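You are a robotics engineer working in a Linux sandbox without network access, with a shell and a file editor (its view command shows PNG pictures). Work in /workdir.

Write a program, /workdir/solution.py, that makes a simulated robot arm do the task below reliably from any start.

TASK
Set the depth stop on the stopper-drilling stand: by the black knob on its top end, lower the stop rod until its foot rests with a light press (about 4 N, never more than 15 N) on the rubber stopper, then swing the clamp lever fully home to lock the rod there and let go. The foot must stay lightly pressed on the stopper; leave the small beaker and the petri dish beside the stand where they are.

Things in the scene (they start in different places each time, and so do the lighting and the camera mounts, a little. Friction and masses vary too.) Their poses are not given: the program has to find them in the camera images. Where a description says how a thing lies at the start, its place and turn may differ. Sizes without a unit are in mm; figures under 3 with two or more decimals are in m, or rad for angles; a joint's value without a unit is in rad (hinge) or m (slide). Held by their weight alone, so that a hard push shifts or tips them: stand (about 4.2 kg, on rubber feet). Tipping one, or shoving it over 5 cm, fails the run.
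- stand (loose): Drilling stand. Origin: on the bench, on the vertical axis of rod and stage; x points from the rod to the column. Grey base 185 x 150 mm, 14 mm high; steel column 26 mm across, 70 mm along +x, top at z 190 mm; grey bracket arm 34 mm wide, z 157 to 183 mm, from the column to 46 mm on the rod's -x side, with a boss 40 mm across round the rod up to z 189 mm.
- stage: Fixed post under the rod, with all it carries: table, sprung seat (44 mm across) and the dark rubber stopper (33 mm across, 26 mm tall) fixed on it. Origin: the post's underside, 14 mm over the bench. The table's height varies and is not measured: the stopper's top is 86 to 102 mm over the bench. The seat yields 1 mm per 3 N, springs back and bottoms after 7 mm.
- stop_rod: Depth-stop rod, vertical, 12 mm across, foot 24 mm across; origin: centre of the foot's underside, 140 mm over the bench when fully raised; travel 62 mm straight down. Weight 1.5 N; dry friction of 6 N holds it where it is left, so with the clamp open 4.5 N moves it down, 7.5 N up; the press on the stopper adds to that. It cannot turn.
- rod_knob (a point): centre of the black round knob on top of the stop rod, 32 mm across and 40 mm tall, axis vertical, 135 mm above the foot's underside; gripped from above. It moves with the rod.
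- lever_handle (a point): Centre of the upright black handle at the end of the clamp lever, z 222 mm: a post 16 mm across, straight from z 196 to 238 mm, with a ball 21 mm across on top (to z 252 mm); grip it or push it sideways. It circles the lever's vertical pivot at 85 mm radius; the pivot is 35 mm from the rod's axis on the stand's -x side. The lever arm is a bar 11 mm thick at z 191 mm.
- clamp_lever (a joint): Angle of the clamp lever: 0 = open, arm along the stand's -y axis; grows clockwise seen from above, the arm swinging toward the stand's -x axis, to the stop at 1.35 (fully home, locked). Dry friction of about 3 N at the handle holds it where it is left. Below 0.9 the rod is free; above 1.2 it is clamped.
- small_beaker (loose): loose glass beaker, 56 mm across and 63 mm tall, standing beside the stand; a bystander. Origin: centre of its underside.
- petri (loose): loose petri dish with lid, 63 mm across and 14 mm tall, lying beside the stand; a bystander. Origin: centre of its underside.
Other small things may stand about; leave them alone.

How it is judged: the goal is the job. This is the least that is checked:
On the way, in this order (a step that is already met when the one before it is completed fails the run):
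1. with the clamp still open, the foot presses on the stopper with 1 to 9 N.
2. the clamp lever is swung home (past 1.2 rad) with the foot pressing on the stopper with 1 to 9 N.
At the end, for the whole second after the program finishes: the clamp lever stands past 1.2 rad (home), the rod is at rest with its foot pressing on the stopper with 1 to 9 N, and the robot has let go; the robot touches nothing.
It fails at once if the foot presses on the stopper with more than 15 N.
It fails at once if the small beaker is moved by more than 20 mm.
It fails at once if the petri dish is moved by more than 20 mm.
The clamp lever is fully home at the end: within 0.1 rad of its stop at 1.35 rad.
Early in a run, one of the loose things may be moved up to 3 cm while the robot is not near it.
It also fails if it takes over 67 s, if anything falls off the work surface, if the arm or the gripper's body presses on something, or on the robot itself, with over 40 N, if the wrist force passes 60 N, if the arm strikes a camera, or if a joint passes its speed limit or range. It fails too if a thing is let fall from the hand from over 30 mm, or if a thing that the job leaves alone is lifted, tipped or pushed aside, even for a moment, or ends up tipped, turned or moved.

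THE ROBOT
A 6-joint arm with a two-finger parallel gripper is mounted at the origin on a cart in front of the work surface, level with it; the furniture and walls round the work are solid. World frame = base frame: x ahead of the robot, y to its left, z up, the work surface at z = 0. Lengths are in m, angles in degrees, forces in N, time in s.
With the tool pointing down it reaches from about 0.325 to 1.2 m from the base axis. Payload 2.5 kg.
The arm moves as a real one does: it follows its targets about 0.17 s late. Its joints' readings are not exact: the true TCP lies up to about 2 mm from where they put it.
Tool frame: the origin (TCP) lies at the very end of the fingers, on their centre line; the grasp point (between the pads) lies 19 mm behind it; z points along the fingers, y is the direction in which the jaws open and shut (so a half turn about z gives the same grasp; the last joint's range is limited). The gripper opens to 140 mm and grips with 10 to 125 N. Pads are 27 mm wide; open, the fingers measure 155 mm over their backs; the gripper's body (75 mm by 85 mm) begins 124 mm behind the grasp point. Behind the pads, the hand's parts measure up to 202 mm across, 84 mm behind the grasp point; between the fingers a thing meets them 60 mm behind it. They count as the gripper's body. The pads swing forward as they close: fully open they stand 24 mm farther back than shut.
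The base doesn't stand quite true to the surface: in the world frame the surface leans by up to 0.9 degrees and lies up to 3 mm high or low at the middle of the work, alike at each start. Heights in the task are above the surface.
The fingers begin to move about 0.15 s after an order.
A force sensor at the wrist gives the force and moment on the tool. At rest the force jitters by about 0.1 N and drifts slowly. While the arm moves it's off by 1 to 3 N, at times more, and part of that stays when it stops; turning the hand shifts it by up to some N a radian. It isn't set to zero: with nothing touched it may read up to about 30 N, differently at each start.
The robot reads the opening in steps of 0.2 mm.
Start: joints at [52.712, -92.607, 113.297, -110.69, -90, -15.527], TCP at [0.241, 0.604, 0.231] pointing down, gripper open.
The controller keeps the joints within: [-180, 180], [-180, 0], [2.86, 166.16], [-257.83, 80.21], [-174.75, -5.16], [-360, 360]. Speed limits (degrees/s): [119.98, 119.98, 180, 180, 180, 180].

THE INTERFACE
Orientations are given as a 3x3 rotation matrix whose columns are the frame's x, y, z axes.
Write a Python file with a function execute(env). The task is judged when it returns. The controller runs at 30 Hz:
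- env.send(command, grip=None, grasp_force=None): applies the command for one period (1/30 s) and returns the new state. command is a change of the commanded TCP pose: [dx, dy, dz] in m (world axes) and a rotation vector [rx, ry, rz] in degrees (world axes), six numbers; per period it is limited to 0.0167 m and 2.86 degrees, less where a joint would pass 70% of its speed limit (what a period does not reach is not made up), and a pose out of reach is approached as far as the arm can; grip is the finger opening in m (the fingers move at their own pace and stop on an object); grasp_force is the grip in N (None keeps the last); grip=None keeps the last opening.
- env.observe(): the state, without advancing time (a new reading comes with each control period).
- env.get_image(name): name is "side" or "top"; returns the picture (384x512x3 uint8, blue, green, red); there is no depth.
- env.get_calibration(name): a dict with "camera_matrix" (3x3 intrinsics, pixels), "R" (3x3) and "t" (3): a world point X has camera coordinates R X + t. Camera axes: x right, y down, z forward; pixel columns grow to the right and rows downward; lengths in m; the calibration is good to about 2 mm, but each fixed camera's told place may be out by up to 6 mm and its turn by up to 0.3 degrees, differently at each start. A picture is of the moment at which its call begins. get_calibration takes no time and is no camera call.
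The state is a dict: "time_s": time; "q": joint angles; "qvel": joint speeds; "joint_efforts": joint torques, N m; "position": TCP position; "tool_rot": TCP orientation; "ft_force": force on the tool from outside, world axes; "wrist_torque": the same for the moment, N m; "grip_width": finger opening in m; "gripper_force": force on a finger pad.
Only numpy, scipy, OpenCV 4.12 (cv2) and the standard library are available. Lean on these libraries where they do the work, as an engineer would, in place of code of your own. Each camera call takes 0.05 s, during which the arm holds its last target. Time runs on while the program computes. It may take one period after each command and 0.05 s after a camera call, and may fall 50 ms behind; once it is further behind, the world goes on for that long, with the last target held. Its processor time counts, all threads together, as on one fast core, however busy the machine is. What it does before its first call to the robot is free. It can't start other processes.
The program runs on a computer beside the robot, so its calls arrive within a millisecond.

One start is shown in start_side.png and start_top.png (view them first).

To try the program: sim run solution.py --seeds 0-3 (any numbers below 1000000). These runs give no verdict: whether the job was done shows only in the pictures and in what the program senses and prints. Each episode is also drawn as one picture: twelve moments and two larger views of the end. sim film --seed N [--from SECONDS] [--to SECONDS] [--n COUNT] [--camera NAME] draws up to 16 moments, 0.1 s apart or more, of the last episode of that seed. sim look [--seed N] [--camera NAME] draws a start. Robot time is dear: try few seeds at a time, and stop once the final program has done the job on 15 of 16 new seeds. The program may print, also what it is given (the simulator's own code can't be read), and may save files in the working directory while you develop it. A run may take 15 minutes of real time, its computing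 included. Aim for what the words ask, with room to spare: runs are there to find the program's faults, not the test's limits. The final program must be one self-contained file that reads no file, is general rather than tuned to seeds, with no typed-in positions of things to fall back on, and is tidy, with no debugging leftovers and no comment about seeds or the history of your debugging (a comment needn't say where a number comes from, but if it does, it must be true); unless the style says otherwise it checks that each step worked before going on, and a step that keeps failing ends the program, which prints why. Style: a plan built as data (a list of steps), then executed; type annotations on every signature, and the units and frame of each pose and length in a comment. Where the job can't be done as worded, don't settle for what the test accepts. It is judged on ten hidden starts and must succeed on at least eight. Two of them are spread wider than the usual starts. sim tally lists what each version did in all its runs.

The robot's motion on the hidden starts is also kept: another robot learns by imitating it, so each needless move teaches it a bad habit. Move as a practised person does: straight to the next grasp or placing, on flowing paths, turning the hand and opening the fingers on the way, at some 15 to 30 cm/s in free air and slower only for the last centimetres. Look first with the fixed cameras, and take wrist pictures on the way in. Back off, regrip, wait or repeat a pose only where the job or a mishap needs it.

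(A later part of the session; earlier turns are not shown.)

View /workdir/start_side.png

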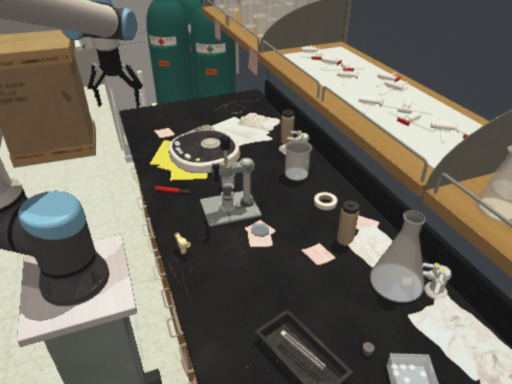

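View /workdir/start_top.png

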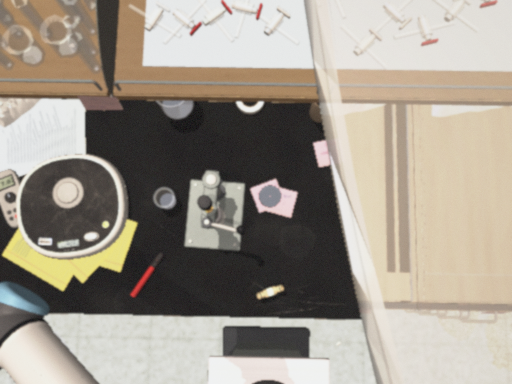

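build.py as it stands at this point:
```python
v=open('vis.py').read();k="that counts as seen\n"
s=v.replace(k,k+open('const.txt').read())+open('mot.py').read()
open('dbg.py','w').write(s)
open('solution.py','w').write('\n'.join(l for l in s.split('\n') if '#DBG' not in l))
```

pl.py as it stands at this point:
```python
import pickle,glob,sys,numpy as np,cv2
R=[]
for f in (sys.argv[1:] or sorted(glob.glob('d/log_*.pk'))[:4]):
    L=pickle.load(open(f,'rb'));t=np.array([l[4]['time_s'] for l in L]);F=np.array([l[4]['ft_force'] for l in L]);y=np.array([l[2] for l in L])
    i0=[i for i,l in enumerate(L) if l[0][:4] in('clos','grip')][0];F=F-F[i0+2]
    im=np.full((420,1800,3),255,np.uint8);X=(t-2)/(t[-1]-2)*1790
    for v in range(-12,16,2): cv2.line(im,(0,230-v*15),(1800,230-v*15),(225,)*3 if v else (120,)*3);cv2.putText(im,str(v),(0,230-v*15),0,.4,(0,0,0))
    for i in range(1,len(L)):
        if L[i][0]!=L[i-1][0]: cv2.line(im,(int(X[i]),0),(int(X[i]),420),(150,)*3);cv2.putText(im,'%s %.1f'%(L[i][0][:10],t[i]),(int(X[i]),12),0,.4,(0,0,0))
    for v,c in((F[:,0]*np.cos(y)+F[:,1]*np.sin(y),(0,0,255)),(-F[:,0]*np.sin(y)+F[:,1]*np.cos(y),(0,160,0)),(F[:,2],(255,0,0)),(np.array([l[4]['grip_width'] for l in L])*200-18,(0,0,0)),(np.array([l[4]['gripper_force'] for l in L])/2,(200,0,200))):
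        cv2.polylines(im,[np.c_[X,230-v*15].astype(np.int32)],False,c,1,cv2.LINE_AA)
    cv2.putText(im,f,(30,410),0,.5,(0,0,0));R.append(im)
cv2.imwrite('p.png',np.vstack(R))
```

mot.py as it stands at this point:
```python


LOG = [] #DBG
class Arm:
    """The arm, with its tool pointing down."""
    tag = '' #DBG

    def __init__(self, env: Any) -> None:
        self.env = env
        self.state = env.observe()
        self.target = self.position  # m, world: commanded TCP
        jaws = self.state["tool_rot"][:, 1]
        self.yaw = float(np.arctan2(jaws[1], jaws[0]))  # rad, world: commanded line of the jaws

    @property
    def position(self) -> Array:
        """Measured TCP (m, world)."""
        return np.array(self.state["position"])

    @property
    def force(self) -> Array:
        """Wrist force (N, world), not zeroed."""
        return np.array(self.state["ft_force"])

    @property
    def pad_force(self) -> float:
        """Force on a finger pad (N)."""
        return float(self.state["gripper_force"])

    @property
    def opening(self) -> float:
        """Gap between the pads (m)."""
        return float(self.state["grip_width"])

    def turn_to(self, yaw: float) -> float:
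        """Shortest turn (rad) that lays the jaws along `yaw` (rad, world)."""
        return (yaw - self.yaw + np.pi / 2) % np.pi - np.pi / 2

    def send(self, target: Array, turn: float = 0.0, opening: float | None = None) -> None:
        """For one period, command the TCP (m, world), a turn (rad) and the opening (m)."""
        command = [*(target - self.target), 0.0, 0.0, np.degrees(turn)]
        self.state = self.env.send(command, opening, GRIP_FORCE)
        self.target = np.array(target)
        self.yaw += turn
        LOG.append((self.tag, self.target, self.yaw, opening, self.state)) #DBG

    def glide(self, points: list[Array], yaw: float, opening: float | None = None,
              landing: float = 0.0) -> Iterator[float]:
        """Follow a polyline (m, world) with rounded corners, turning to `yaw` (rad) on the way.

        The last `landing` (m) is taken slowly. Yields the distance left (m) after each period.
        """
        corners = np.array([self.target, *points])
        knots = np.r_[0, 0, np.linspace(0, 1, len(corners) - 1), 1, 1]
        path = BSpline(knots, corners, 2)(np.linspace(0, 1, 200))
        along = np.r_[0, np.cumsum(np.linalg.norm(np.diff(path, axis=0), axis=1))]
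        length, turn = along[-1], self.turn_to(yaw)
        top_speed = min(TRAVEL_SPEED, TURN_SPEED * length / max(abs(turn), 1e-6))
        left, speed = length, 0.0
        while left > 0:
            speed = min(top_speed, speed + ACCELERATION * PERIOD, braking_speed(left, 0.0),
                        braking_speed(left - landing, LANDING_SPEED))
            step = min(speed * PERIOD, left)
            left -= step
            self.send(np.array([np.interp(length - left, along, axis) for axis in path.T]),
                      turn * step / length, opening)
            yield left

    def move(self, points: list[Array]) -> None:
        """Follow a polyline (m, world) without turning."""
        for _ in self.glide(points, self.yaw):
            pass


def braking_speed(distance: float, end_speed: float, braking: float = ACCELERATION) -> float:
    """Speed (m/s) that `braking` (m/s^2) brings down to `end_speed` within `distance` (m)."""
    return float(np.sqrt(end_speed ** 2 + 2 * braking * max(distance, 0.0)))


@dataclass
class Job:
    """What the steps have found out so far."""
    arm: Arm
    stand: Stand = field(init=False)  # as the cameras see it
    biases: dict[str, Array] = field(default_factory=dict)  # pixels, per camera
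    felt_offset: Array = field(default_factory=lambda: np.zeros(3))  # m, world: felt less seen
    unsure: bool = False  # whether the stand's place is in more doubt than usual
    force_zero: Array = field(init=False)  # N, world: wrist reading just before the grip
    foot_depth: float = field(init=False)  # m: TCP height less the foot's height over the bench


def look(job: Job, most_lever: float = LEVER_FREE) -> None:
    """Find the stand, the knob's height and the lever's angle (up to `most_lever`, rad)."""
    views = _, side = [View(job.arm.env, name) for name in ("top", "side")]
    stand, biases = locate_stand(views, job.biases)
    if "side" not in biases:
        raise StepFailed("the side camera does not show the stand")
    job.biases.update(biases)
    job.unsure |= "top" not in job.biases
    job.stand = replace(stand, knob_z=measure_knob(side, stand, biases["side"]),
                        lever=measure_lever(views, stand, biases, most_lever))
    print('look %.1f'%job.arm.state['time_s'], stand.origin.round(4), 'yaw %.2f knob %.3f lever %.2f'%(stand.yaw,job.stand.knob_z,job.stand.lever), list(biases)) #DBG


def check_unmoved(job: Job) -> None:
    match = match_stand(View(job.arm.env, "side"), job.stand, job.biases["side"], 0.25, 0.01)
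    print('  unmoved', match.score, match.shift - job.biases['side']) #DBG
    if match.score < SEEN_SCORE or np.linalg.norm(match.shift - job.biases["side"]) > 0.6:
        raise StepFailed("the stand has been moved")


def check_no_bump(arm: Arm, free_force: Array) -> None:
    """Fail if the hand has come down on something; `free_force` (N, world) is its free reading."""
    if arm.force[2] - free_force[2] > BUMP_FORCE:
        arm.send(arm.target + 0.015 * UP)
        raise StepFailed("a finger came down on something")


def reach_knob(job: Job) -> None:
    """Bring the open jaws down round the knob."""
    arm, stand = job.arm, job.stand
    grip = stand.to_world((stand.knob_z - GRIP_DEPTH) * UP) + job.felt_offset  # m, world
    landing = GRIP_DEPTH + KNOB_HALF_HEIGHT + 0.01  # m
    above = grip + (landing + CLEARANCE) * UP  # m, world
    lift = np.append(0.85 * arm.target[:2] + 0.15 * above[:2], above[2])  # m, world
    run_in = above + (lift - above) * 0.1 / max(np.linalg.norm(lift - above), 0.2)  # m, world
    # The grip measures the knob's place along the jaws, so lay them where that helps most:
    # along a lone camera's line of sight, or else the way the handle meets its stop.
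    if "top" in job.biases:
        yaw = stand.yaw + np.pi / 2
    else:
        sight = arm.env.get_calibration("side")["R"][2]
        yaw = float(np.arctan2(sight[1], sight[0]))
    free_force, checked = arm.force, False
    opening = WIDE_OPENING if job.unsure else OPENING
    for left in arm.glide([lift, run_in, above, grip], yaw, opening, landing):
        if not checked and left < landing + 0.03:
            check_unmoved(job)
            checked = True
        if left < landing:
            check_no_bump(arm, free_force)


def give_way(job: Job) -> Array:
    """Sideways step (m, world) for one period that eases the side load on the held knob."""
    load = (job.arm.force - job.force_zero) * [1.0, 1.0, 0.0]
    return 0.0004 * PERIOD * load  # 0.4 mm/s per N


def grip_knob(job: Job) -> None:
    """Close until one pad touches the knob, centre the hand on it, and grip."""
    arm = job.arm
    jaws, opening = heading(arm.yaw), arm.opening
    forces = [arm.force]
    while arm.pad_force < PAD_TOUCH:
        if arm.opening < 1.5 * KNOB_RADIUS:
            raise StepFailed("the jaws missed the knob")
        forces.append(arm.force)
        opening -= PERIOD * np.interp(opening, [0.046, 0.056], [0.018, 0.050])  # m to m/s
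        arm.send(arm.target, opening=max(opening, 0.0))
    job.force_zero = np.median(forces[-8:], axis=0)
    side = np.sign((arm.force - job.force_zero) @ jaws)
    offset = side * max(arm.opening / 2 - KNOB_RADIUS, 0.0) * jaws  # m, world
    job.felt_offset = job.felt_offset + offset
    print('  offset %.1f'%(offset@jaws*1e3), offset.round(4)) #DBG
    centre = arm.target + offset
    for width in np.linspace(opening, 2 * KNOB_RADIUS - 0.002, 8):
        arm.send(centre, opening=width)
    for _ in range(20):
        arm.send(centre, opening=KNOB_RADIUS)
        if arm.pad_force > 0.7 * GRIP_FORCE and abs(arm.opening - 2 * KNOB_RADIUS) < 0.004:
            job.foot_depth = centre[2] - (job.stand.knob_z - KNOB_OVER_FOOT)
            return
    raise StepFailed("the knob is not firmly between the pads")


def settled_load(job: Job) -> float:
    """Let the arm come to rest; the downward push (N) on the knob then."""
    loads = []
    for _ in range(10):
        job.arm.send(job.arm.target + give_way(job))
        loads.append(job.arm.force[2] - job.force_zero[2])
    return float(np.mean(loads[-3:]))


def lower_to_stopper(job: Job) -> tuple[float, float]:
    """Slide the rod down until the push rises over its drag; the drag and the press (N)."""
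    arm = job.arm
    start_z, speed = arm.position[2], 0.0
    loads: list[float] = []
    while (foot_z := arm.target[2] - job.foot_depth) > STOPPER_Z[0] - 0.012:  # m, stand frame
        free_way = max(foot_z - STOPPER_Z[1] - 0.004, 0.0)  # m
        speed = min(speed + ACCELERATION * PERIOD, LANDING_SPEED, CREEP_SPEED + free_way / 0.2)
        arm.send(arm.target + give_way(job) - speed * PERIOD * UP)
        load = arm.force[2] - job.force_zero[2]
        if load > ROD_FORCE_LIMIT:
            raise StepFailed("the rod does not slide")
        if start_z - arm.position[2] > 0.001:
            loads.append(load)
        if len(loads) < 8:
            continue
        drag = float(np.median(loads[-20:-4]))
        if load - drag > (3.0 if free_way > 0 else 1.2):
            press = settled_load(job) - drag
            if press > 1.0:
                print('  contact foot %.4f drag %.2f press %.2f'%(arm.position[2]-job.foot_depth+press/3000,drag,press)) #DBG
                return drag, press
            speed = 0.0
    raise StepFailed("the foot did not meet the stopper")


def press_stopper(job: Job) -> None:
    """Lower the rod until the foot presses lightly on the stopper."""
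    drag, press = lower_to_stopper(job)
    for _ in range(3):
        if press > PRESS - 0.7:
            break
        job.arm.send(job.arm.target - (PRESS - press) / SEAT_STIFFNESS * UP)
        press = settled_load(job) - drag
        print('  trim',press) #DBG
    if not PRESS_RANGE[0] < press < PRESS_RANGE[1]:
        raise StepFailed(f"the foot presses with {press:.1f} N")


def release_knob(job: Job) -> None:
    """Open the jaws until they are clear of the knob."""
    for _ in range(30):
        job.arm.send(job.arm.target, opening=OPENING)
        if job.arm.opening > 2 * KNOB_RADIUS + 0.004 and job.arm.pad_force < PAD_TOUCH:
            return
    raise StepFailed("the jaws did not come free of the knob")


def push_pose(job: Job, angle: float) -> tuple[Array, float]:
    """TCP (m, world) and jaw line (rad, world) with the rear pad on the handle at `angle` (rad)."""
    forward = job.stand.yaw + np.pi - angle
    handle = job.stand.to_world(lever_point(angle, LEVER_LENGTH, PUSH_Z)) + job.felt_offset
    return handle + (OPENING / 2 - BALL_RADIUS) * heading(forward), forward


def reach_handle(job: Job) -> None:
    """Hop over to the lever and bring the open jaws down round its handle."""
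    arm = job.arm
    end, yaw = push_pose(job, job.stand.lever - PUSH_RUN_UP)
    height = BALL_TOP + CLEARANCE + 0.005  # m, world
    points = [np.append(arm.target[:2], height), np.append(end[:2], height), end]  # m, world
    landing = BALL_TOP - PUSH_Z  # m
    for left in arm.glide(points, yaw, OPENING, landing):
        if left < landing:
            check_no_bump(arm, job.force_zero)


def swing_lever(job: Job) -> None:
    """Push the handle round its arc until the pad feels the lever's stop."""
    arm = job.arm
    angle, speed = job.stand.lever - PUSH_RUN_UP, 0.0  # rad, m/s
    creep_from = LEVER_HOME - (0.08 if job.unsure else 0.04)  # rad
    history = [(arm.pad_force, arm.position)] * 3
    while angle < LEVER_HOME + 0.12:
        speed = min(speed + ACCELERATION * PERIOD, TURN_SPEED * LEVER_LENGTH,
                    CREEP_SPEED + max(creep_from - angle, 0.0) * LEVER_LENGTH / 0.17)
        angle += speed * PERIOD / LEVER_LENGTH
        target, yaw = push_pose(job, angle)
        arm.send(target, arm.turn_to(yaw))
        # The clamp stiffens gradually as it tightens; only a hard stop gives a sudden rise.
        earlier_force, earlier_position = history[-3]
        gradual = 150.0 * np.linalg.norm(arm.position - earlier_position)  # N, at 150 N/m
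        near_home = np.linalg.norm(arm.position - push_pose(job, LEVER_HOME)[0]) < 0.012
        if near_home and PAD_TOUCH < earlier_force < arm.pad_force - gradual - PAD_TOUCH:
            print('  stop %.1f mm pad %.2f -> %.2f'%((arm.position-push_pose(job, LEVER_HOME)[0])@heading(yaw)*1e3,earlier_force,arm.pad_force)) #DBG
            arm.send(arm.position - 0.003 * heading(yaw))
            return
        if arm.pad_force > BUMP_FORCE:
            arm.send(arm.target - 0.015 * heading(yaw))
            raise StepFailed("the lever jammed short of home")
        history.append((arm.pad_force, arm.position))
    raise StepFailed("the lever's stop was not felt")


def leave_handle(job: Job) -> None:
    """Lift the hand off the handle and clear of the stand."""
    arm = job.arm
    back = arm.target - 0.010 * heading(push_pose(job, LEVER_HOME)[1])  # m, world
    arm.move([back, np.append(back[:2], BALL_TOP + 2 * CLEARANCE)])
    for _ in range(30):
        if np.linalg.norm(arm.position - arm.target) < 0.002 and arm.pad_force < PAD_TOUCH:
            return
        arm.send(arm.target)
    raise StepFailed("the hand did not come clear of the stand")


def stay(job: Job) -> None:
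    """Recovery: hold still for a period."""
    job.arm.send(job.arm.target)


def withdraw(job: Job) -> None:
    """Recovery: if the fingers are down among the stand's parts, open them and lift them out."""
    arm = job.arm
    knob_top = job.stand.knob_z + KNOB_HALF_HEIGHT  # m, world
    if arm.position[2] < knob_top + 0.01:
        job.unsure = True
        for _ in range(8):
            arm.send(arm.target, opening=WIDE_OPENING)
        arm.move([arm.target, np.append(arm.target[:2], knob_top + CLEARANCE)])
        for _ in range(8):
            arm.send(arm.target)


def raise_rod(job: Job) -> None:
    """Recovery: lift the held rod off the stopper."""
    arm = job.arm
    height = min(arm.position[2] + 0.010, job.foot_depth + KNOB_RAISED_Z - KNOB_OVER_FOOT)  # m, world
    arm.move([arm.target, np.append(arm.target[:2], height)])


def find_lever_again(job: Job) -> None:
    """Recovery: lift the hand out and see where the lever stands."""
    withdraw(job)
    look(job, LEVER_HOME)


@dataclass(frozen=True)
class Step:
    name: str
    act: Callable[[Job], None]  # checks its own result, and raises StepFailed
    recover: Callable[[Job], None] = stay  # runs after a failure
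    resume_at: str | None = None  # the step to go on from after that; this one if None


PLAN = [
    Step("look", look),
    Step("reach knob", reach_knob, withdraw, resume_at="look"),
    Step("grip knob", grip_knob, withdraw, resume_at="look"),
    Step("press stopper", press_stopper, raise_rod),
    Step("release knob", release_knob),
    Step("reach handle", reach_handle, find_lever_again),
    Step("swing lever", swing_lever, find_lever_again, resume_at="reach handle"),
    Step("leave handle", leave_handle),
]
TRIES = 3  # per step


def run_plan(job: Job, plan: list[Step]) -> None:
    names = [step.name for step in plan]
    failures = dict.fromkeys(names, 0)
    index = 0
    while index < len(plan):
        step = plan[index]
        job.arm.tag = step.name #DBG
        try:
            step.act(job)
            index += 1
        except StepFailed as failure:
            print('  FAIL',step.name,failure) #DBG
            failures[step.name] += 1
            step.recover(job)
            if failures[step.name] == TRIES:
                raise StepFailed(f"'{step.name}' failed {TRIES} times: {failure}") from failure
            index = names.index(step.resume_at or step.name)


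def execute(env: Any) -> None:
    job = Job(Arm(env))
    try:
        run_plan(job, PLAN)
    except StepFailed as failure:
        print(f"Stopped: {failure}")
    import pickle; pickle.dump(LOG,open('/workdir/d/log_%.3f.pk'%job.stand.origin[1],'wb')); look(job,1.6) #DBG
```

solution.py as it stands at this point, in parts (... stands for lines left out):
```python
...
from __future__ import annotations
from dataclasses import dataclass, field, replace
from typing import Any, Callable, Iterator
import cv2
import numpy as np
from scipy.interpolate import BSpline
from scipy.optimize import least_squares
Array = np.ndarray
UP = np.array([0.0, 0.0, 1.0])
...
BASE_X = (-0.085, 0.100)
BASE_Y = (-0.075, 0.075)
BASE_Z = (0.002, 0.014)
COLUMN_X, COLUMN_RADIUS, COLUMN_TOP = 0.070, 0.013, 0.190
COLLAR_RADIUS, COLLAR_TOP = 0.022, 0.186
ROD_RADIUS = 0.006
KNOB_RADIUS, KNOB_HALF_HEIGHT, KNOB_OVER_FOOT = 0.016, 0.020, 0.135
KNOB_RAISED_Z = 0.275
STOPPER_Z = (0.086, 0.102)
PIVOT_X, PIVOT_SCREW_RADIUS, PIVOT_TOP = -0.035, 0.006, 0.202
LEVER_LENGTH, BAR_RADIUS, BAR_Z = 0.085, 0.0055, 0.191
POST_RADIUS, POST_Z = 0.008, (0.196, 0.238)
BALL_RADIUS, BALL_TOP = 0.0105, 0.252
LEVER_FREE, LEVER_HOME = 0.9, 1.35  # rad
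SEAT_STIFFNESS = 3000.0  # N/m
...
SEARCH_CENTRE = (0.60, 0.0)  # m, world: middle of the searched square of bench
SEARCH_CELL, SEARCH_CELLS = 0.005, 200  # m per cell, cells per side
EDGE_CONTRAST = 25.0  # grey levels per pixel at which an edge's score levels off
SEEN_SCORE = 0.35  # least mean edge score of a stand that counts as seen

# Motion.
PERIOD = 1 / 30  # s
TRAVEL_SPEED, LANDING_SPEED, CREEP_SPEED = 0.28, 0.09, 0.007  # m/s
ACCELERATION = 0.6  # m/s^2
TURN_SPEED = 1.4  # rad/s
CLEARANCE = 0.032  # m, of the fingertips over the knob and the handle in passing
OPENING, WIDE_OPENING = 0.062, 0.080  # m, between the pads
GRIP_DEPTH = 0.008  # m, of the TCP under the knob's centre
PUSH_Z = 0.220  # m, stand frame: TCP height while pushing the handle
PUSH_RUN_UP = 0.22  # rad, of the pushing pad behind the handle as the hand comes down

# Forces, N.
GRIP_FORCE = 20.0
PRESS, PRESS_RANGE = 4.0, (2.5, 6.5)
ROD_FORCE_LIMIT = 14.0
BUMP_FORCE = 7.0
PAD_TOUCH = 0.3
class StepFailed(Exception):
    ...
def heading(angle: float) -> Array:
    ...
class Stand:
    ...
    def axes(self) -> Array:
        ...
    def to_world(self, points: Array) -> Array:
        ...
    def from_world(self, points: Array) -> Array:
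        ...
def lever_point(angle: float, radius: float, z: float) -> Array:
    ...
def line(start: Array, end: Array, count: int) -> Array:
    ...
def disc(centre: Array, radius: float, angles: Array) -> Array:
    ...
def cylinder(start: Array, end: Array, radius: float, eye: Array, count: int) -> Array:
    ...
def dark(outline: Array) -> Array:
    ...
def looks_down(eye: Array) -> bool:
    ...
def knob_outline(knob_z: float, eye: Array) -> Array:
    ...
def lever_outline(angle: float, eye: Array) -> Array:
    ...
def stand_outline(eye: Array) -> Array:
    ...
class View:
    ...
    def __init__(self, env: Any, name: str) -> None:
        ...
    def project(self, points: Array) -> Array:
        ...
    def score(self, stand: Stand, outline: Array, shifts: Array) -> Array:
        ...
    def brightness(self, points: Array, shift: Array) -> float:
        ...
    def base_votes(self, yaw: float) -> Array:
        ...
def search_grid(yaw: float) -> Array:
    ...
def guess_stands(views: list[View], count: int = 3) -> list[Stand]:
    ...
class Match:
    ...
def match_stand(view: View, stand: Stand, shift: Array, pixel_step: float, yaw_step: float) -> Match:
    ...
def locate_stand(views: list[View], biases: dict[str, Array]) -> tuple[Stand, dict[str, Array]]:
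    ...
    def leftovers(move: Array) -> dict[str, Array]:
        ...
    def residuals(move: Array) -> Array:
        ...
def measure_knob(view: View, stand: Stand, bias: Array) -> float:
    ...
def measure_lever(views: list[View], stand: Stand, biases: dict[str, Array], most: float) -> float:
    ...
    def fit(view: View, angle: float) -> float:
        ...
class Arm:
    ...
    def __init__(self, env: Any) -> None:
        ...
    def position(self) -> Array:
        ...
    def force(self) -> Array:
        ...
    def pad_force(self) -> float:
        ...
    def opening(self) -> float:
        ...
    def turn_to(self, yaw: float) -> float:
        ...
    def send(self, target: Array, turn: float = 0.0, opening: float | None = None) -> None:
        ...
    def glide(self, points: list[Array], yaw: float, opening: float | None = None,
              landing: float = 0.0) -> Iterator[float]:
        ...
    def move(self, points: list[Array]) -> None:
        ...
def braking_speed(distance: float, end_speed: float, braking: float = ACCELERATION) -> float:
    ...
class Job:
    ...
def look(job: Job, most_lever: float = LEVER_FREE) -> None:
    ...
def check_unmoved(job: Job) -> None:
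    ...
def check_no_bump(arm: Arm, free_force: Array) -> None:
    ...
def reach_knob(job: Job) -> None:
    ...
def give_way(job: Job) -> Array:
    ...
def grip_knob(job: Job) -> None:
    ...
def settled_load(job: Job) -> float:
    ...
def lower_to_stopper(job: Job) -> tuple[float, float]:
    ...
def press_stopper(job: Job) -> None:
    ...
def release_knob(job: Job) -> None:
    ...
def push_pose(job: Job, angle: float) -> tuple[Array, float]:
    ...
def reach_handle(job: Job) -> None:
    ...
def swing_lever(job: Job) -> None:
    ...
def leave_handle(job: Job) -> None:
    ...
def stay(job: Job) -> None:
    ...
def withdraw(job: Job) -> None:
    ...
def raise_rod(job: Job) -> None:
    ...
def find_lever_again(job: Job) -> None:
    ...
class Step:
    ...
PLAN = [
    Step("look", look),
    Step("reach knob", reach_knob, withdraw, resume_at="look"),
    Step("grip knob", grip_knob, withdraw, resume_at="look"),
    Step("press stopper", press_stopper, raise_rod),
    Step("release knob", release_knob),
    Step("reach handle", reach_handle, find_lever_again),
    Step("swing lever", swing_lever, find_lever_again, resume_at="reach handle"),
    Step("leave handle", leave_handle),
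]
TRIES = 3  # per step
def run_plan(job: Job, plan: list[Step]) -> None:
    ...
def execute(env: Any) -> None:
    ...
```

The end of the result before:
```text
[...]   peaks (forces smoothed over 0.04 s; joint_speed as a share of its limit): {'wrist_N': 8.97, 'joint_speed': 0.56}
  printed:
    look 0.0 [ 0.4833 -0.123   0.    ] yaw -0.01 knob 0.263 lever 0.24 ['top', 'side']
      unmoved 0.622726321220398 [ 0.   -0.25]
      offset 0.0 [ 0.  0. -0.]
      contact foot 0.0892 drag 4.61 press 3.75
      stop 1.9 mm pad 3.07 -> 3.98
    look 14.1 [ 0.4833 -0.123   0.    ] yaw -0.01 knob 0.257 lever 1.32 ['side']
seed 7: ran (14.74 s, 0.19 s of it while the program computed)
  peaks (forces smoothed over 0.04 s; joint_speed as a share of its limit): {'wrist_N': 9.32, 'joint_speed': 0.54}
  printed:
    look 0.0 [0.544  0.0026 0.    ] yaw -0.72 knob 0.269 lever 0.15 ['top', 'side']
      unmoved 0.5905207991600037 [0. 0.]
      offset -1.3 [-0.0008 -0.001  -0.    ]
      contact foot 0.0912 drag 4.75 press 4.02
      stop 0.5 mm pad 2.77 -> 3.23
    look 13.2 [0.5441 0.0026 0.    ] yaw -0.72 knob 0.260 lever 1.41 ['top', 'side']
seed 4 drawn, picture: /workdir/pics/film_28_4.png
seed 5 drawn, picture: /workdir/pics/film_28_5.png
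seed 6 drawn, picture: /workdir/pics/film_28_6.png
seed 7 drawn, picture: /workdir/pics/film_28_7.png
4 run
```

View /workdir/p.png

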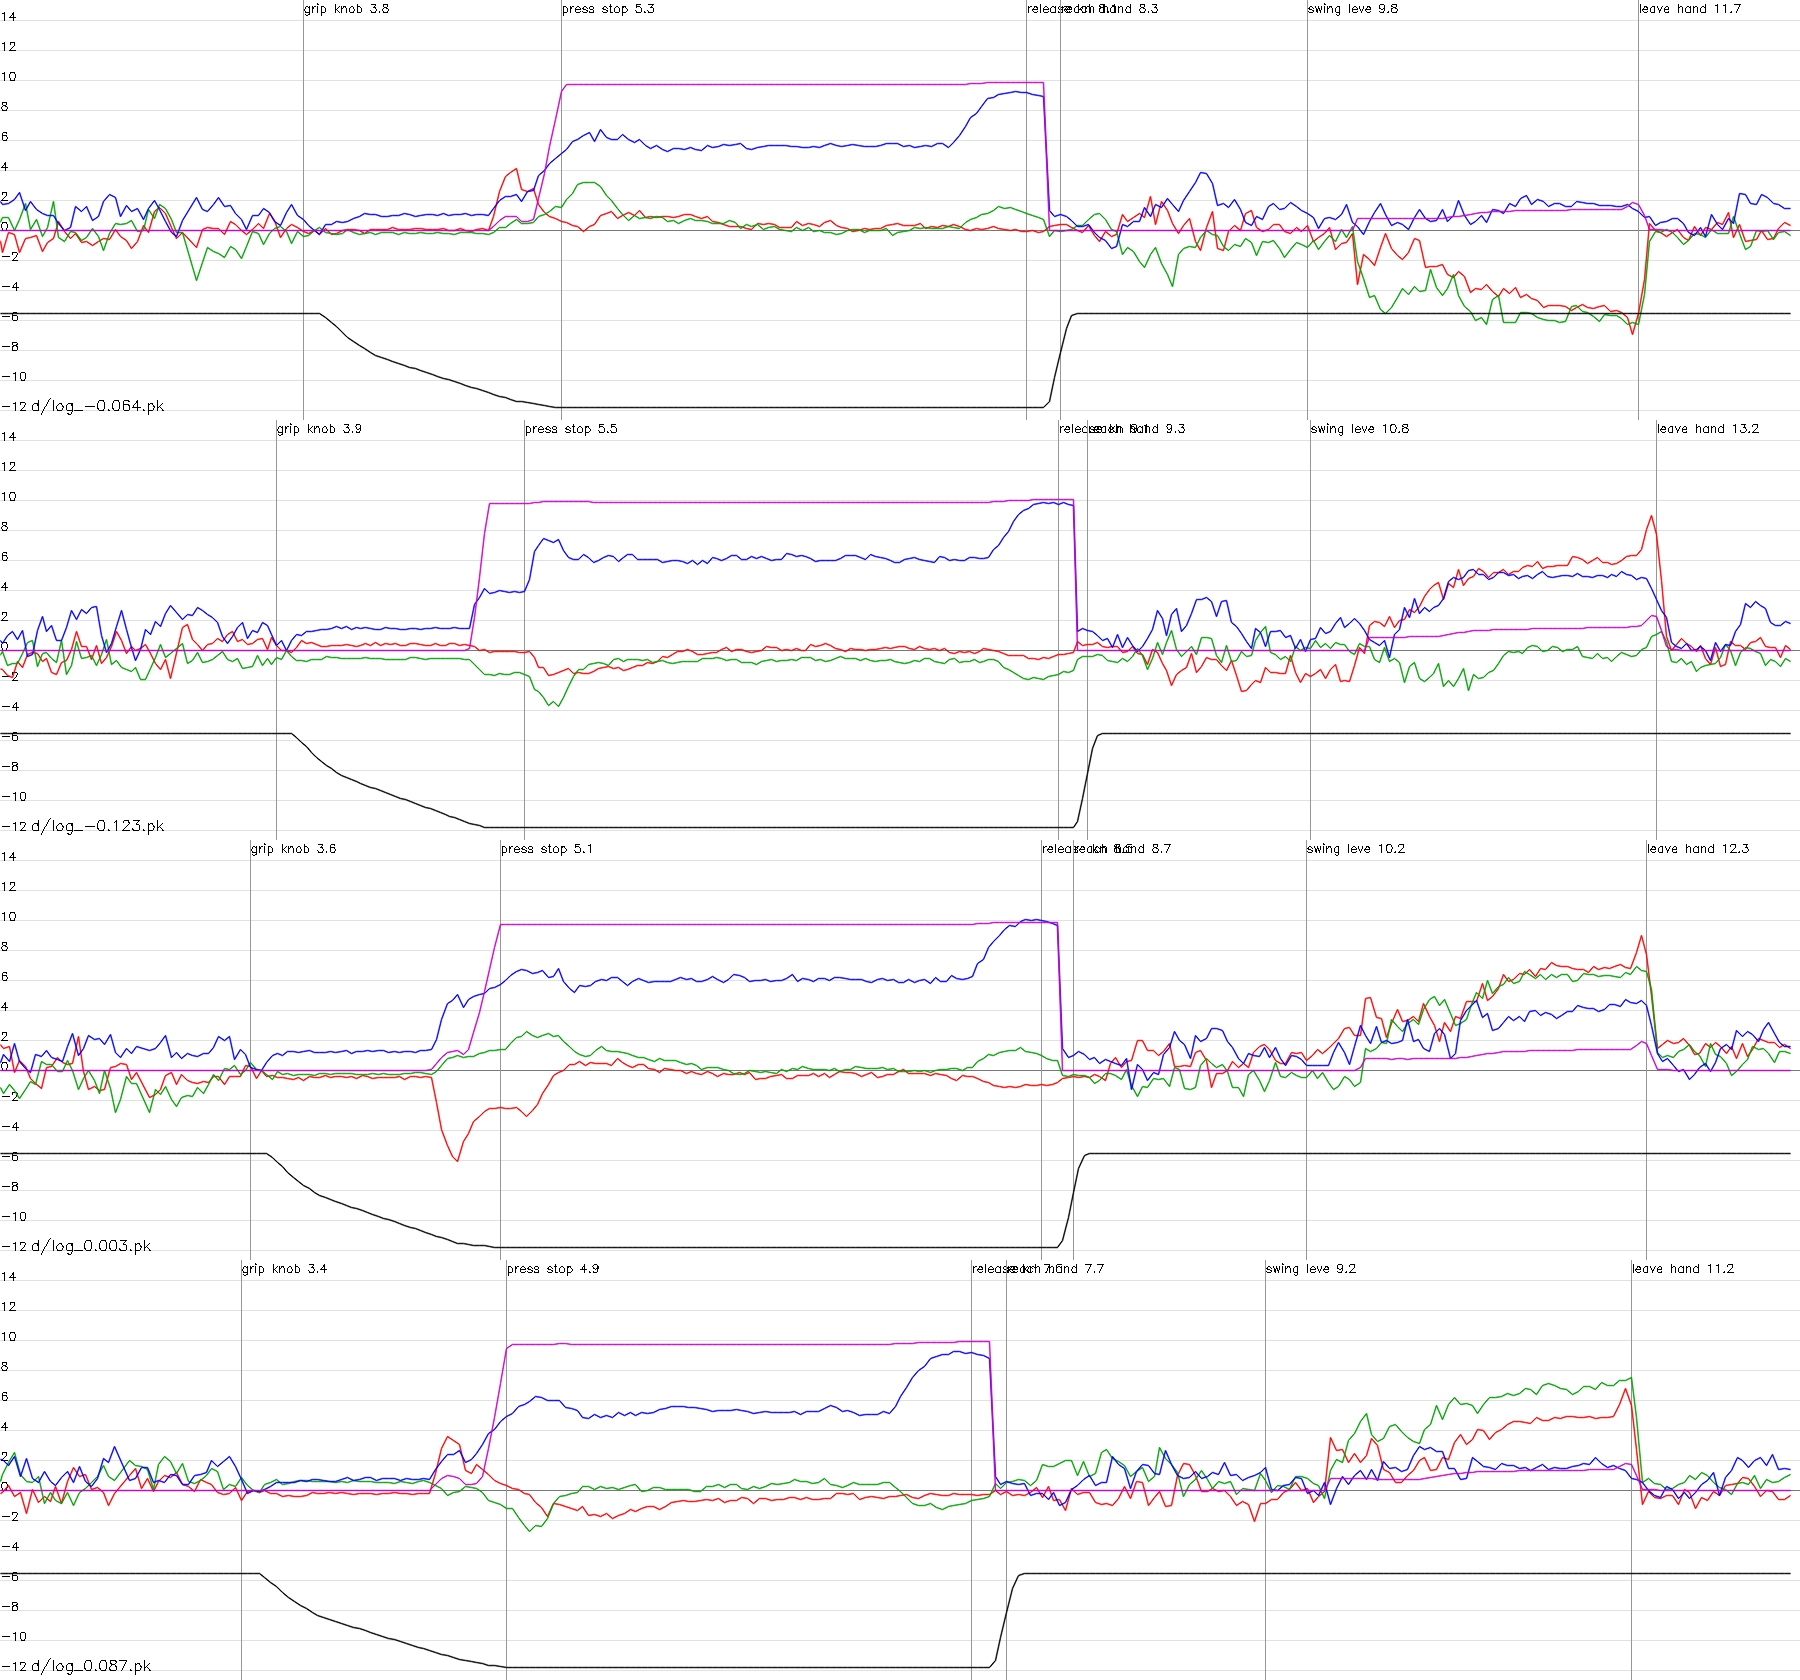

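```bash
cd /workdir; python3 - <<'E'
s=open('mot.py').read()
s=s.replace('''commanded line of the jaws
''','''commanded line of the jaws
        self.free_readings = [(self.yaw, self.force)]  # rad and N, world, with the pads untouched
''')
s=s.replace('''        self.yaw += turn
''','''        self.yaw += turn
        if self.pad_force < PAD_TOUCH:
            self.free_readings.append((self.yaw, self.force))
''')
s=s.replace('''    def turn_to''','''    def fit_force_zero(self) -> Callable[[float], Array]:
        """The wrist's reading with nothing touched (N, world), as a function of yaw (rad)."""
        yaws, forces = (np.array(column) for column in zip(*self.free_readings))
        basis = np.column_stack([np.ones(len(yaws)), np.exp(1j * yaws)])
        fixed, turning = np.linalg.lstsq(basis, forces[:, 0] + 1j * forces[:, 1], rcond=None)[0]
        vertical = np.median(forces[:, 2])

        def zero(yaw: float) -> Array:
            level = fixed + turning * np.exp(1j * yaw)
            return np.array([level.real, level.imag, vertical])

        return zero

    def turn_to''')
s=s.replace("return 0.0004 * PERIOD * load  # 0.4 mm/s per N","return GIVE * PERIOD * load")
s=s.replace('''    history = [(arm''','''    force_zero, eased = arm.fit_force_zero(), np.zeros(3)  # eased: m, world, off the planned arc
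    history = [(arm''')
s=s.replace('''        arm.send(target, arm.turn_to(yaw))
''','''        if arm.pad_force > PAD_TOUCH:
            load = arm.force - force_zero(arm.yaw)
            eased += 1.5 * GIVE * PERIOD * (load - (load @ heading(yaw)) * heading(yaw))
        arm.send(target + eased, arm.turn_to(yaw))
''')
s=s.replace("near_home = np.linalg.norm(arm.position - push_pose(job, LEVER_HOME)[0]) < 0.012","near_home = (push_pose(job, LEVER_HOME)[0] - arm.position) @ heading(yaw) < 0.012")
s=s.replace("earlier_force,arm.pad_force)) #DBG","earlier_force,arm.pad_force),(eased*1e3).round(1)) #DBG")
open('mot.py','w').write(s)
c=open('const.txt').read().replace("CLEARANCE =","GIVE = 0.0004  # m/s per N, at which the hand yields to a side load\nCLEARANCE =")
open('const.txt','w').write(c)
E
python3 build.py; sed -i 's/i0+2/i0+12/' pl.py dump.py; rm d/log*; sim run dbg.py --seeds 8-15 | grep -v drawn; python3 pl.py
cp dbg.py probe.py; cat >> probe.py <<'E'

def probe(job):
    a=job.arm; p=a.target.copy()
    for _ in range(6):a.send(a.target)
    a.move([p,p+.04*UP])
    for _ in range(150):a.send(a.target,opening=0.0)
    a.move([a.target,p+.032*UP])
    for _ in range(15):a.send(a.target)
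    f=a.force[2];o=[]
    for i in range(300):
        a.send(a.target-.00005*UP)
        if a.force[2]-f>.5 and i%3==0:o.append((round((a.position[2]-p[2])*1e3,2),round(a.force[2]-f,1)))
        if a.force[2]-f>12.5:break
    print([(float(x),float(y)) for x,y in o])
PLAN[5:]=[Step('probe',probe)]
E
sim run probe.py --seeds 5 | grep -v drawn
```

View /workdir/p.png

```text
seed 8: ran (14.62 s, 0.17 s of it while the program computed)
  peaks (forces smoothed over 0.04 s; joint_speed as a share of its limit): {'wrist_N': 8.62, 'joint_speed': 0.55}
  printed:
    look 0.0 [0.5221 0.1614 0.    ] yaw 0.43 knob 0.272 lever 0.24 ['top', 'side']
      unmoved 0.5180928707122803 [-0.25  0.25]
      offset -0.4 [-0.0002  0.0003 -0.    ]
      contact foot 0.0892 drag 4.84 press 3.79
      stop 1.3 mm pad 3.07 -> 3.72 [1.1 1.3 0.3]
    look 13.1 [0.5224 0.1625 0.    ] yaw 0.42 knob 0.275 lever 1.29 ['top', 'side']
seed 9: ran (14.98 s, 0.17 s of it while the program computed)
  peaks (forces smoothed over 0.04 s; joint_speed as a share of its limit): {'wrist_N': 8.69, 'joint_speed': 0.55}
  printed:
    look 0.0 [ 0.5692 -0.0137  0.    ] yaw 0.19 knob 0.264 lever 0.30 ['top', 'side']
      unmoved 0.6181561350822449 [0. 0.]
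      offset 5.0 [ 0.001  -0.0049  0.    ]
      contact foot 0.0879 drag 4.66 press 3.84
      stop 2.0 mm pad 3.06 -> 4.08 [-0.1 -0.2  0.6]
    look 13.5 [ 0.5692 -0.0137  0.    ] yaw 0.20 knob 0.257 lever 1.32 ['side']
seed 10: ran (13.16 s, 0.17 s of it while the program computed)
  peaks (forces smoothed over 0.04 s; joint_speed as a share of its limit): {'wrist_N': 8.47, 'joint_speed': 0.54}
  printed:
    look 0.0 [ 0.5345 -0.0262  0.    ] yaw -0.56 knob 0.268 lever 0.24 ['top', 'side']
      unmoved 0.555261492729187 [0. 0.]
      offset -3.1 [-0.0017 -0.0026 -0.    ]
      contact foot 0.0999 drag 4.50 press 3.73
      stop 0.1 mm pad 3.11 -> 3.53 [ 2.9 -0.4  0.9]
    look 11.7 [ 0.5349 -0.0251  0.    ] yaw -0.56 knob 0.237 lever 1.35 ['side']
seed 11: ran (13.86 s, 0.17 s of it while the program computed)
  peaks (forces smoothed over 0.04 s; joint_speed as a share of its limit): {'wrist_N': 8.43, 'joint_speed': 0.52}
  printed:
    look 0.0 [ 0.5059 -0.1037  0.    ] yaw -0.34 knob 0.274 lever 0.03 ['top', 'side']
      unmoved 0.6420332193374634 [0. 0.]
      offset 0.1 [-0.     -0.0001  0.    ]
      contact foot 0.1001 drag 4.45 press 3.88
      stop 1.4 mm pad 3.16 -> 3.64 [3.7 0.7 0.8]
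    look 12.4 [ 0.5054 -0.1046  0.    ] yaw -0.33 knob 0.237 lever 1.35 ['side']
seed 12: ran (13.65 s, 0.17 s of it while the program computed)
  peaks (forces smoothed over 0.04 s; joint_speed as a share of its limit): {'wrist_N': 8.81, 'joint_speed': 0.52}
  printed:
    look 0.0 [0.5672 0.2383 0.    ] yaw -0.35 knob 0.275 lever 0.12 ['top', 'side']
      unmoved 0.6411796808242798 [-0.25  0.25]
      offset 4.6 [-0.0016 -0.0043  0.    ]
      contact foot 0.0919 drag 4.73 press 4.09
      stop 0.8 mm pad 3.05 -> 4.07 [3.3 0.4 1.4]
    look 12.2 [0.5672 0.2383 0.    ] yaw -0.34 knob 0.276 lever 1.29 ['top', 'side']
seed 13: ran (14.65 s, 0.17 s of it while the program computed)
  peaks (forces smoothed over 0.04 s; joint_speed as a share of its limit): {'wrist_N': 8.54, 'joint_speed': 0.55}
  printed:
    look 0.0 [0.5683 0.0019 0.    ] yaw -0.04 knob 0.272 lever 0.24 ['top', 'side']
      unmoved 0.6763998866081238 [0. 0.]
      offset 3.7 [-0.0001 -0.0037  0.    ]
      contact foot 0.0913 drag 4.77 press 3.72
      stop 1.5 mm pad 3.09 -> 4.03 [1.  0.3 0.9]
    look 13.2 [0.5687 0.0028 0.    ] yaw -0.04 knob 0.259 lever 1.29 ['top', 'side']
seed 14: ran (13.32 s, 0.17 s of it while the program computed)
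  peaks (forces smoothed over 0.04 s; joint_speed as a share of its limit): {'wrist_N': 8.59, 'joint_speed': 0.43}
  printed:
    look 0.0 [ 0.5462 -0.0089  0.    ] yaw 0.79 knob 0.265 lever 0.12 ['top', 'side']
      unmoved 0.5772416591644287 [-0.25  0.25]
      offset 7.7 [ 0.0055 -0.0054  0.    ]
      contact foot 0.0977 drag 4.58 press 3.86
      stop 1.6 mm pad 3.16 -> 3.99 [-0.1 -0.6 -0.4]
    look 11.8 [ 0.5466 -0.007   0.    ] yaw 0.79 knob 0.237 lever 1.29 ['side']
seed 15: ran (13.46 s, 0.17 s of it while the program computed)
  peaks (forces smoothed over 0.04 s; joint_speed as a share of its limit): {'wrist_N': 8.74, 'joint_speed': 0.53}
  printed:
    look 0.0 [0.5755 0.0307 0.    ] yaw -0.53 knob 0.264 lever 0.00 ['top', 'side']
      unmoved 0.6480658650398254 [0. 0.]
      offset -2.0 [-0.001  -0.0017 -0.    ]
      contact foot 0.0985 drag 4.56 press 4.11
      stop 0.5 mm pad 3.08 -> 3.87 [ 3.1 -0.1  1.2]
    look 12.0 [0.5754 0.0307 0.    ] yaw -0.54 knob 0.237 lever 1.38 ['top', 'side']
8 run
seed 5: ran (22.68 s, 0.17 s of it while the program computed)
  peaks (forces smoothed over 0.04 s; joint_speed as a share of its limit): {'wrist_N': 14.28, 'joint_speed': 0.26}
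  printed:
    look 0.0 [0.5788 0.0874 0.    ] yaw -0.07 knob 0.263 lever 0.24 ['top', 'side']
      unmoved 0.6328980326652527 [0. 0.]
      offset 2.0 [-0.0001 -0.002   0.    ]
      contact foot 0.0961 drag 4.50 press 3.98
    [(23.89, 2.0), (23.8, 3.7), (23.76, 5.7), (23.74, 7.5), (23.72, 8.5), (23.63, 8.8), (23.45, 9.1), (23.34, 9.5), (23.21, 9.9), (23.1, 10.3), (22.95, 10.4), (22.82, 10.8), (22.71, 11.3), (22.57, 11.7), (22.45, 12.2), (22.31, 12.5)]
    look 21.2 [0.579  0.0874 0.    ] yaw -0.07 knob 0.273 lever 0.24 ['side']
1 run
```

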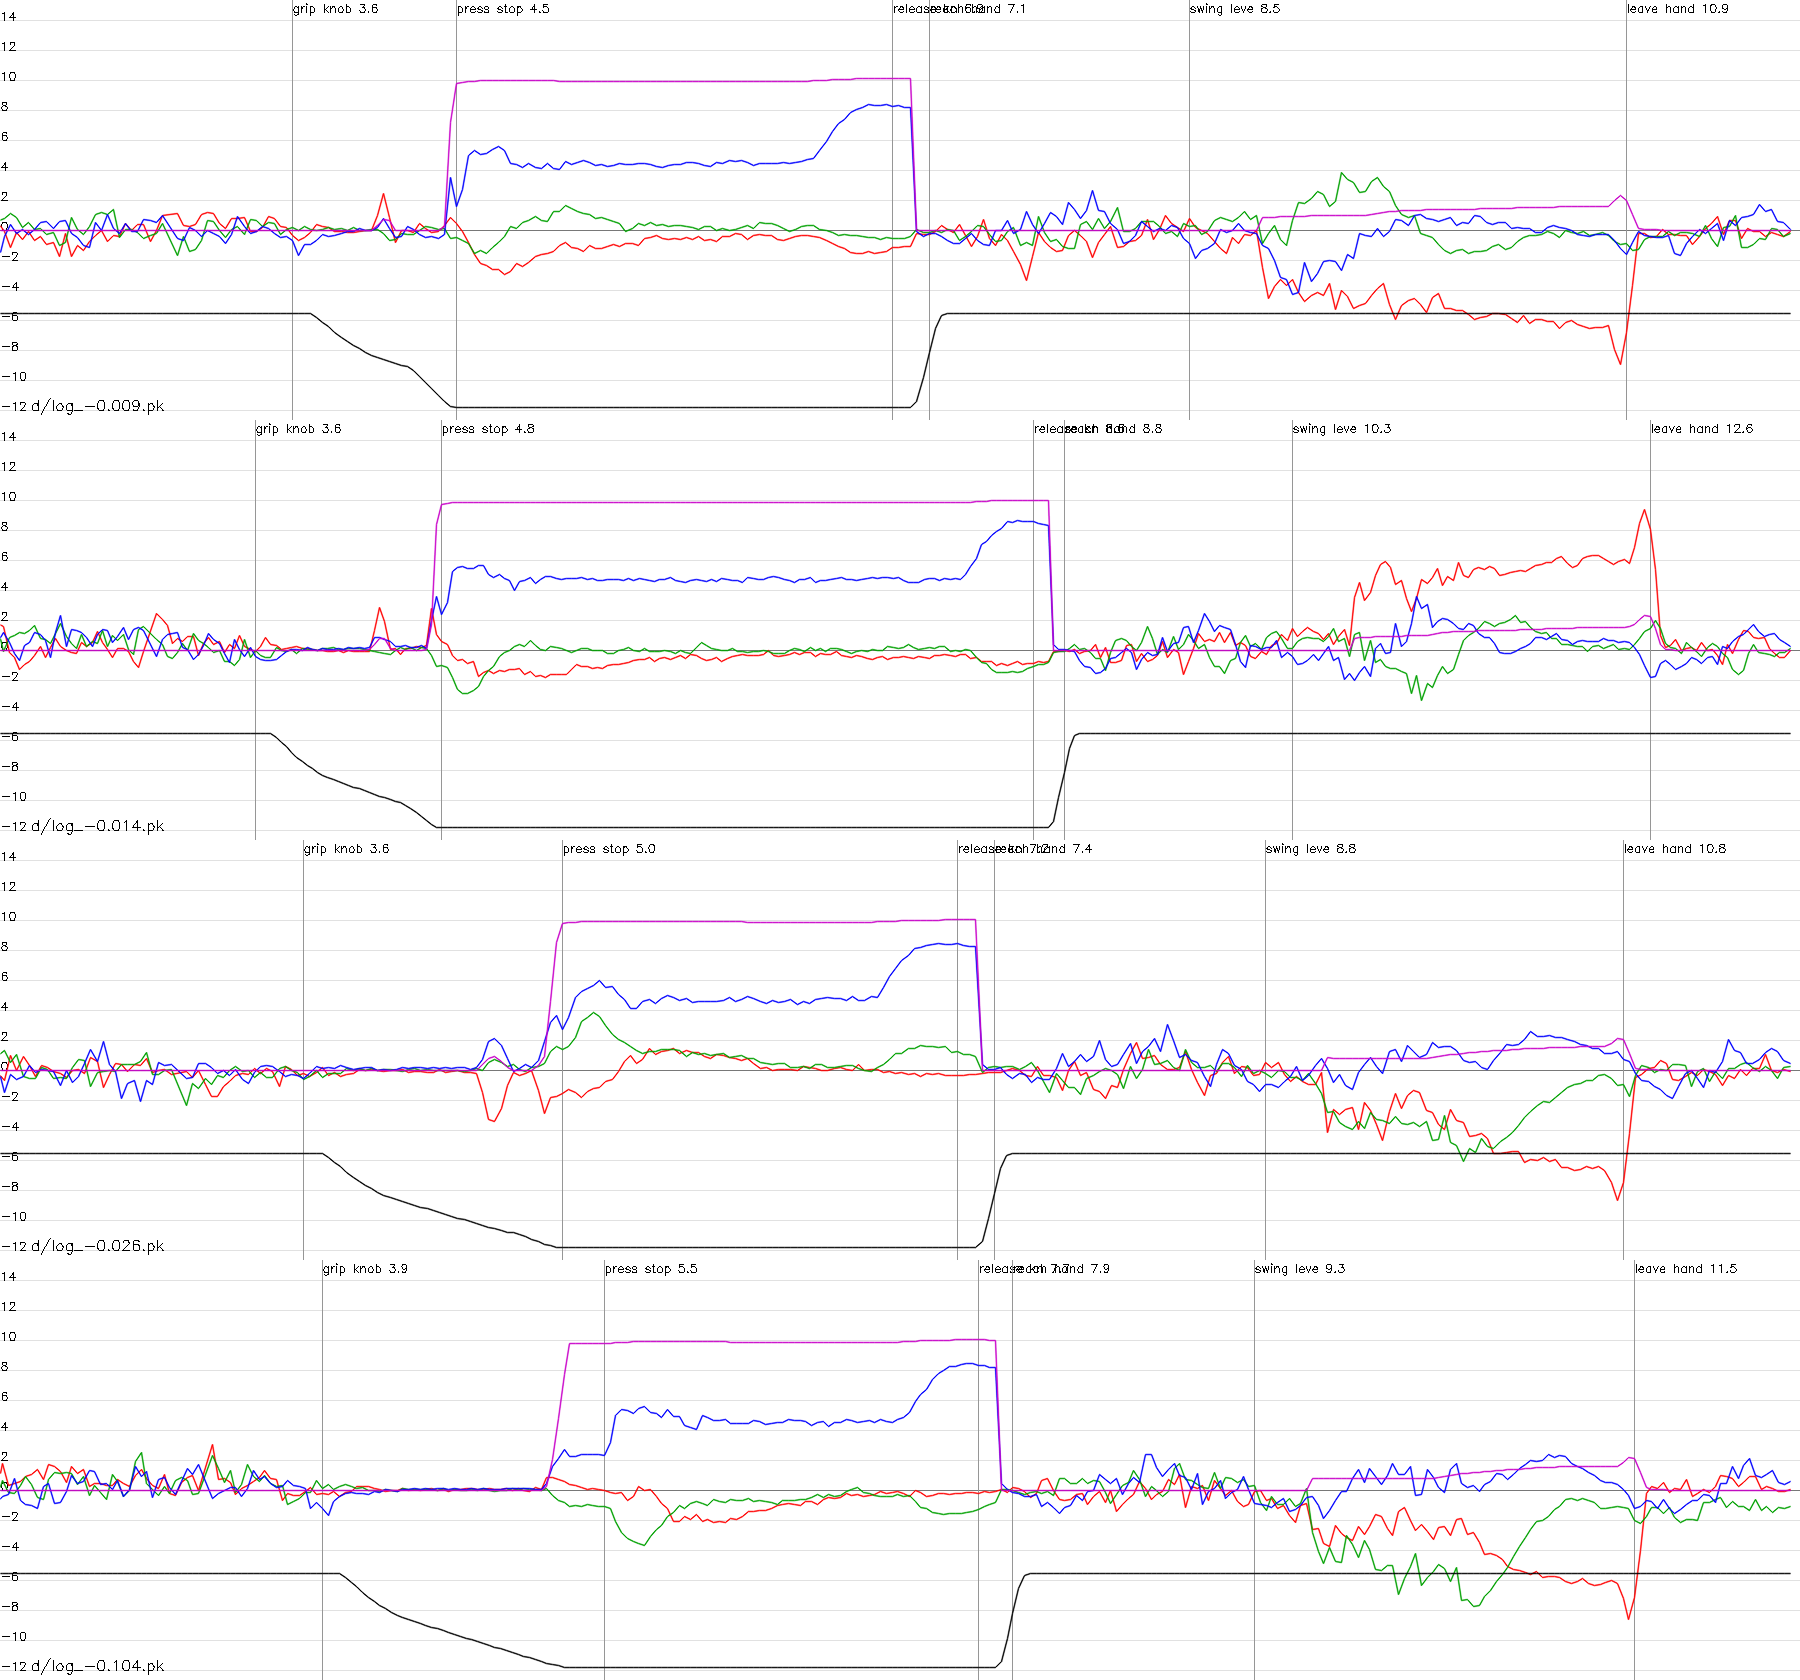

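```bash
cd /workdir; python3 - <<'E'
s=open('mot.py').read()
s=s.replace('''        command = [*(target - self.target), 0.0, 0.0, np.degrees(turn)]
        self.state = self.env.send(command, opening, GRIP_FORCE)
        self.target = np.array(target)
''','''        step = target - self.target
        step *= MAX_STEP / max(np.linalg.norm(step), MAX_STEP)
        self.state = self.env.send([*step, 0.0, 0.0, np.degrees(turn)], opening, GRIP_FORCE)
        self.target = self.target + step
''')
s=s.replace('''    views = _, side = [View(job.arm.env, name) for name in ("top", "side")]
''','''    side = View(job.arm.env, "side")
    views = [side, View(job.arm.env, "top")]
''')
s=s.replace("[0.018, 0.050])  # m to m/s","[0.018, 0.050])  # m/s, by opening (m)")
open('mot.py','w').write(s)
c=open('const.txt').read().replace("TRAVEL_SPEED,","MAX_STEP = 0.016  # m per period\nTRAVEL_SPEED,")
open('const.txt','w').write(c)
E
python3 build.py
mk(){ cp dbg.py f_$1.py; cat >> f_$1.py; }
mk moved <<'E'
def bad(job):
    job.stand=replace(job.stand,origin=job.stand.origin+[.02,-.02,0])
def look2(job,n=[]):
    look(job)
    if not n: n.append(1); bad(job)
PLAN[0]=Step('look',look2)
E
mk side <<'E'
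_e=execute
class W:
    def __init__(s,e):s.e=e
    def __getattr__(s,n):return getattr(s.e,n)
    def get_image(s,n):
        im=s.e.get_image(n).copy()
        if n=='top': im[:,150:]=200
        return im
def execute(env):_e(W(env))
E
mk lever <<'E'
def bad(job): job.stand=replace(job.stand,lever=job.stand.lever+.8)
def p2(job,n=[]):
    press_stopper(job)
    if not n: n.append(1); raise StepFailed('injected')
PLAN[3]=replace(PLAN[3],act=p2)
PLAN.insert(5,Step('bad',bad))
E
(sim run f_moved.py --seeds 2; sim run f_side.py --seeds 1;sim run f_side.py --seeds 14; sim run f_lever.py --seeds 15) | grep -v ' run$'
```

```text
seed 2: ran (14.87 s, 0.24 s of it while the program computed)
  peaks (forces smoothed over 0.04 s; joint_speed as a share of its limit): {'wrist_N': 8.94, 'joint_speed': 0.53}
  printed:
    look 0.0 [ 0.5059 -0.0965  0.    ] yaw -0.49 knob 0.268 lever 0.12 ['side', 'top']
      unmoved 0.1351470649242401 [-1.  -1.5]
      FAIL reach knob the stand has been moved
    look 3.2 [ 0.5056 -0.0969  0.    ] yaw -0.48 knob 0.268 lever 0.15 ['side']
      unmoved 0.6283236145973206 [0. 0.]
      offset -4.6 [-0.0021 -0.0041 -0.    ]
      contact foot 0.0963 drag 4.61 press 4.30
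      stop 3.3 mm pad 3.12 -> 3.92 [ 0.7 -0.1  1.3]
    look 13.4 [ 0.5059 -0.0965  0.    ] yaw -0.49 knob 0.265 lever 1.32 ['side']
seed 2 drawn, picture: /workdir/pics/film_38_2.png
seed 1: ran (14.32 s, 0.17 s of it while the program computed)
  peaks (forces smoothed over 0.04 s; joint_speed as a share of its limit): {'wrist_N': 8.84, 'joint_speed': 0.5}
  printed:
    look 0.0 [0.5046 0.1066 0.    ] yaw 0.19 knob 0.266 lever 0.06 ['side']
      unmoved 0.6028581261634827 [0. 0.]
      offset -5.8 [ 0.002   0.0054 -0.    ]
      contact foot 0.0945 drag 4.62 press 3.62
      stop 2.1 mm pad 3.22 -> 4.25 [-0.6 -0.6  0.6]
    look 12.8 [0.5046 0.1066 0.    ] yaw 0.19 knob 0.263 lever 1.29 ['side']
seed 1 drawn, picture: /workdir/pics/film_39_1.png
seed 14: ran (13.29 s, 0.14 s of it while the program computed)
  peaks (forces smoothed over 0.04 s; joint_speed as a share of its limit): {'wrist_N': 8.64, 'joint_speed': 0.43}
  printed:
    look 0.0 [ 0.5442 -0.02    0.    ] yaw 0.79 knob 0.265 lever 0.12 ['side']
      unmoved 0.56123948097229 [-0.25  0.  ]
      offset -6.3 [ 0.0021  0.006  -0.    ]
      contact foot 0.0978 drag 4.45 press 3.85
      stop -3.1 mm pad 3.15 -> 4.03 [ 1.1  3.4 -0.3]
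    look 11.8 [ 0.5445 -0.0189  0.    ] yaw 0.79 knob 0.237 lever 1.29 ['side']
seed 14 drawn, picture: /workdir/pics/film_40_14.png
seed 15: ran (21.64 s, 0.26 s of it while the program computed)
  peaks (forces smoothed over 0.04 s; joint_speed as a share of its limit): {'wrist_N': 10.49, 'joint_speed': 0.53}
  printed:
    look 0.0 [0.5755 0.0307 0.    ] yaw -0.53 knob 0.264 lever 0.00 ['side', 'top']
      unmoved 0.6480658650398254 [0. 0.]
      offset -2.0 [-0.001  -0.0017 -0.    ]
      contact foot 0.0986 drag 4.56 press 4.13
      FAIL press stopper injected
      contact foot 0.0984 drag 4.85 press 5.21
      FAIL swing lever the lever's stop was not felt
    look 15.1 [0.5754 0.0312 0.    ] yaw -0.54 knob 0.237 lever 0.00 ['side', 'top']
      stop -0.0 mm pad 3.06 -> 4.06 [ 2.9 -0.1  1.1]
    look 20.1 [0.5754 0.0312 0.    ] yaw -0.54 knob 0.237 lever 1.35 ['side', 'top']
seed 15 drawn, picture: /workdir/pics/film_41_15.png
```

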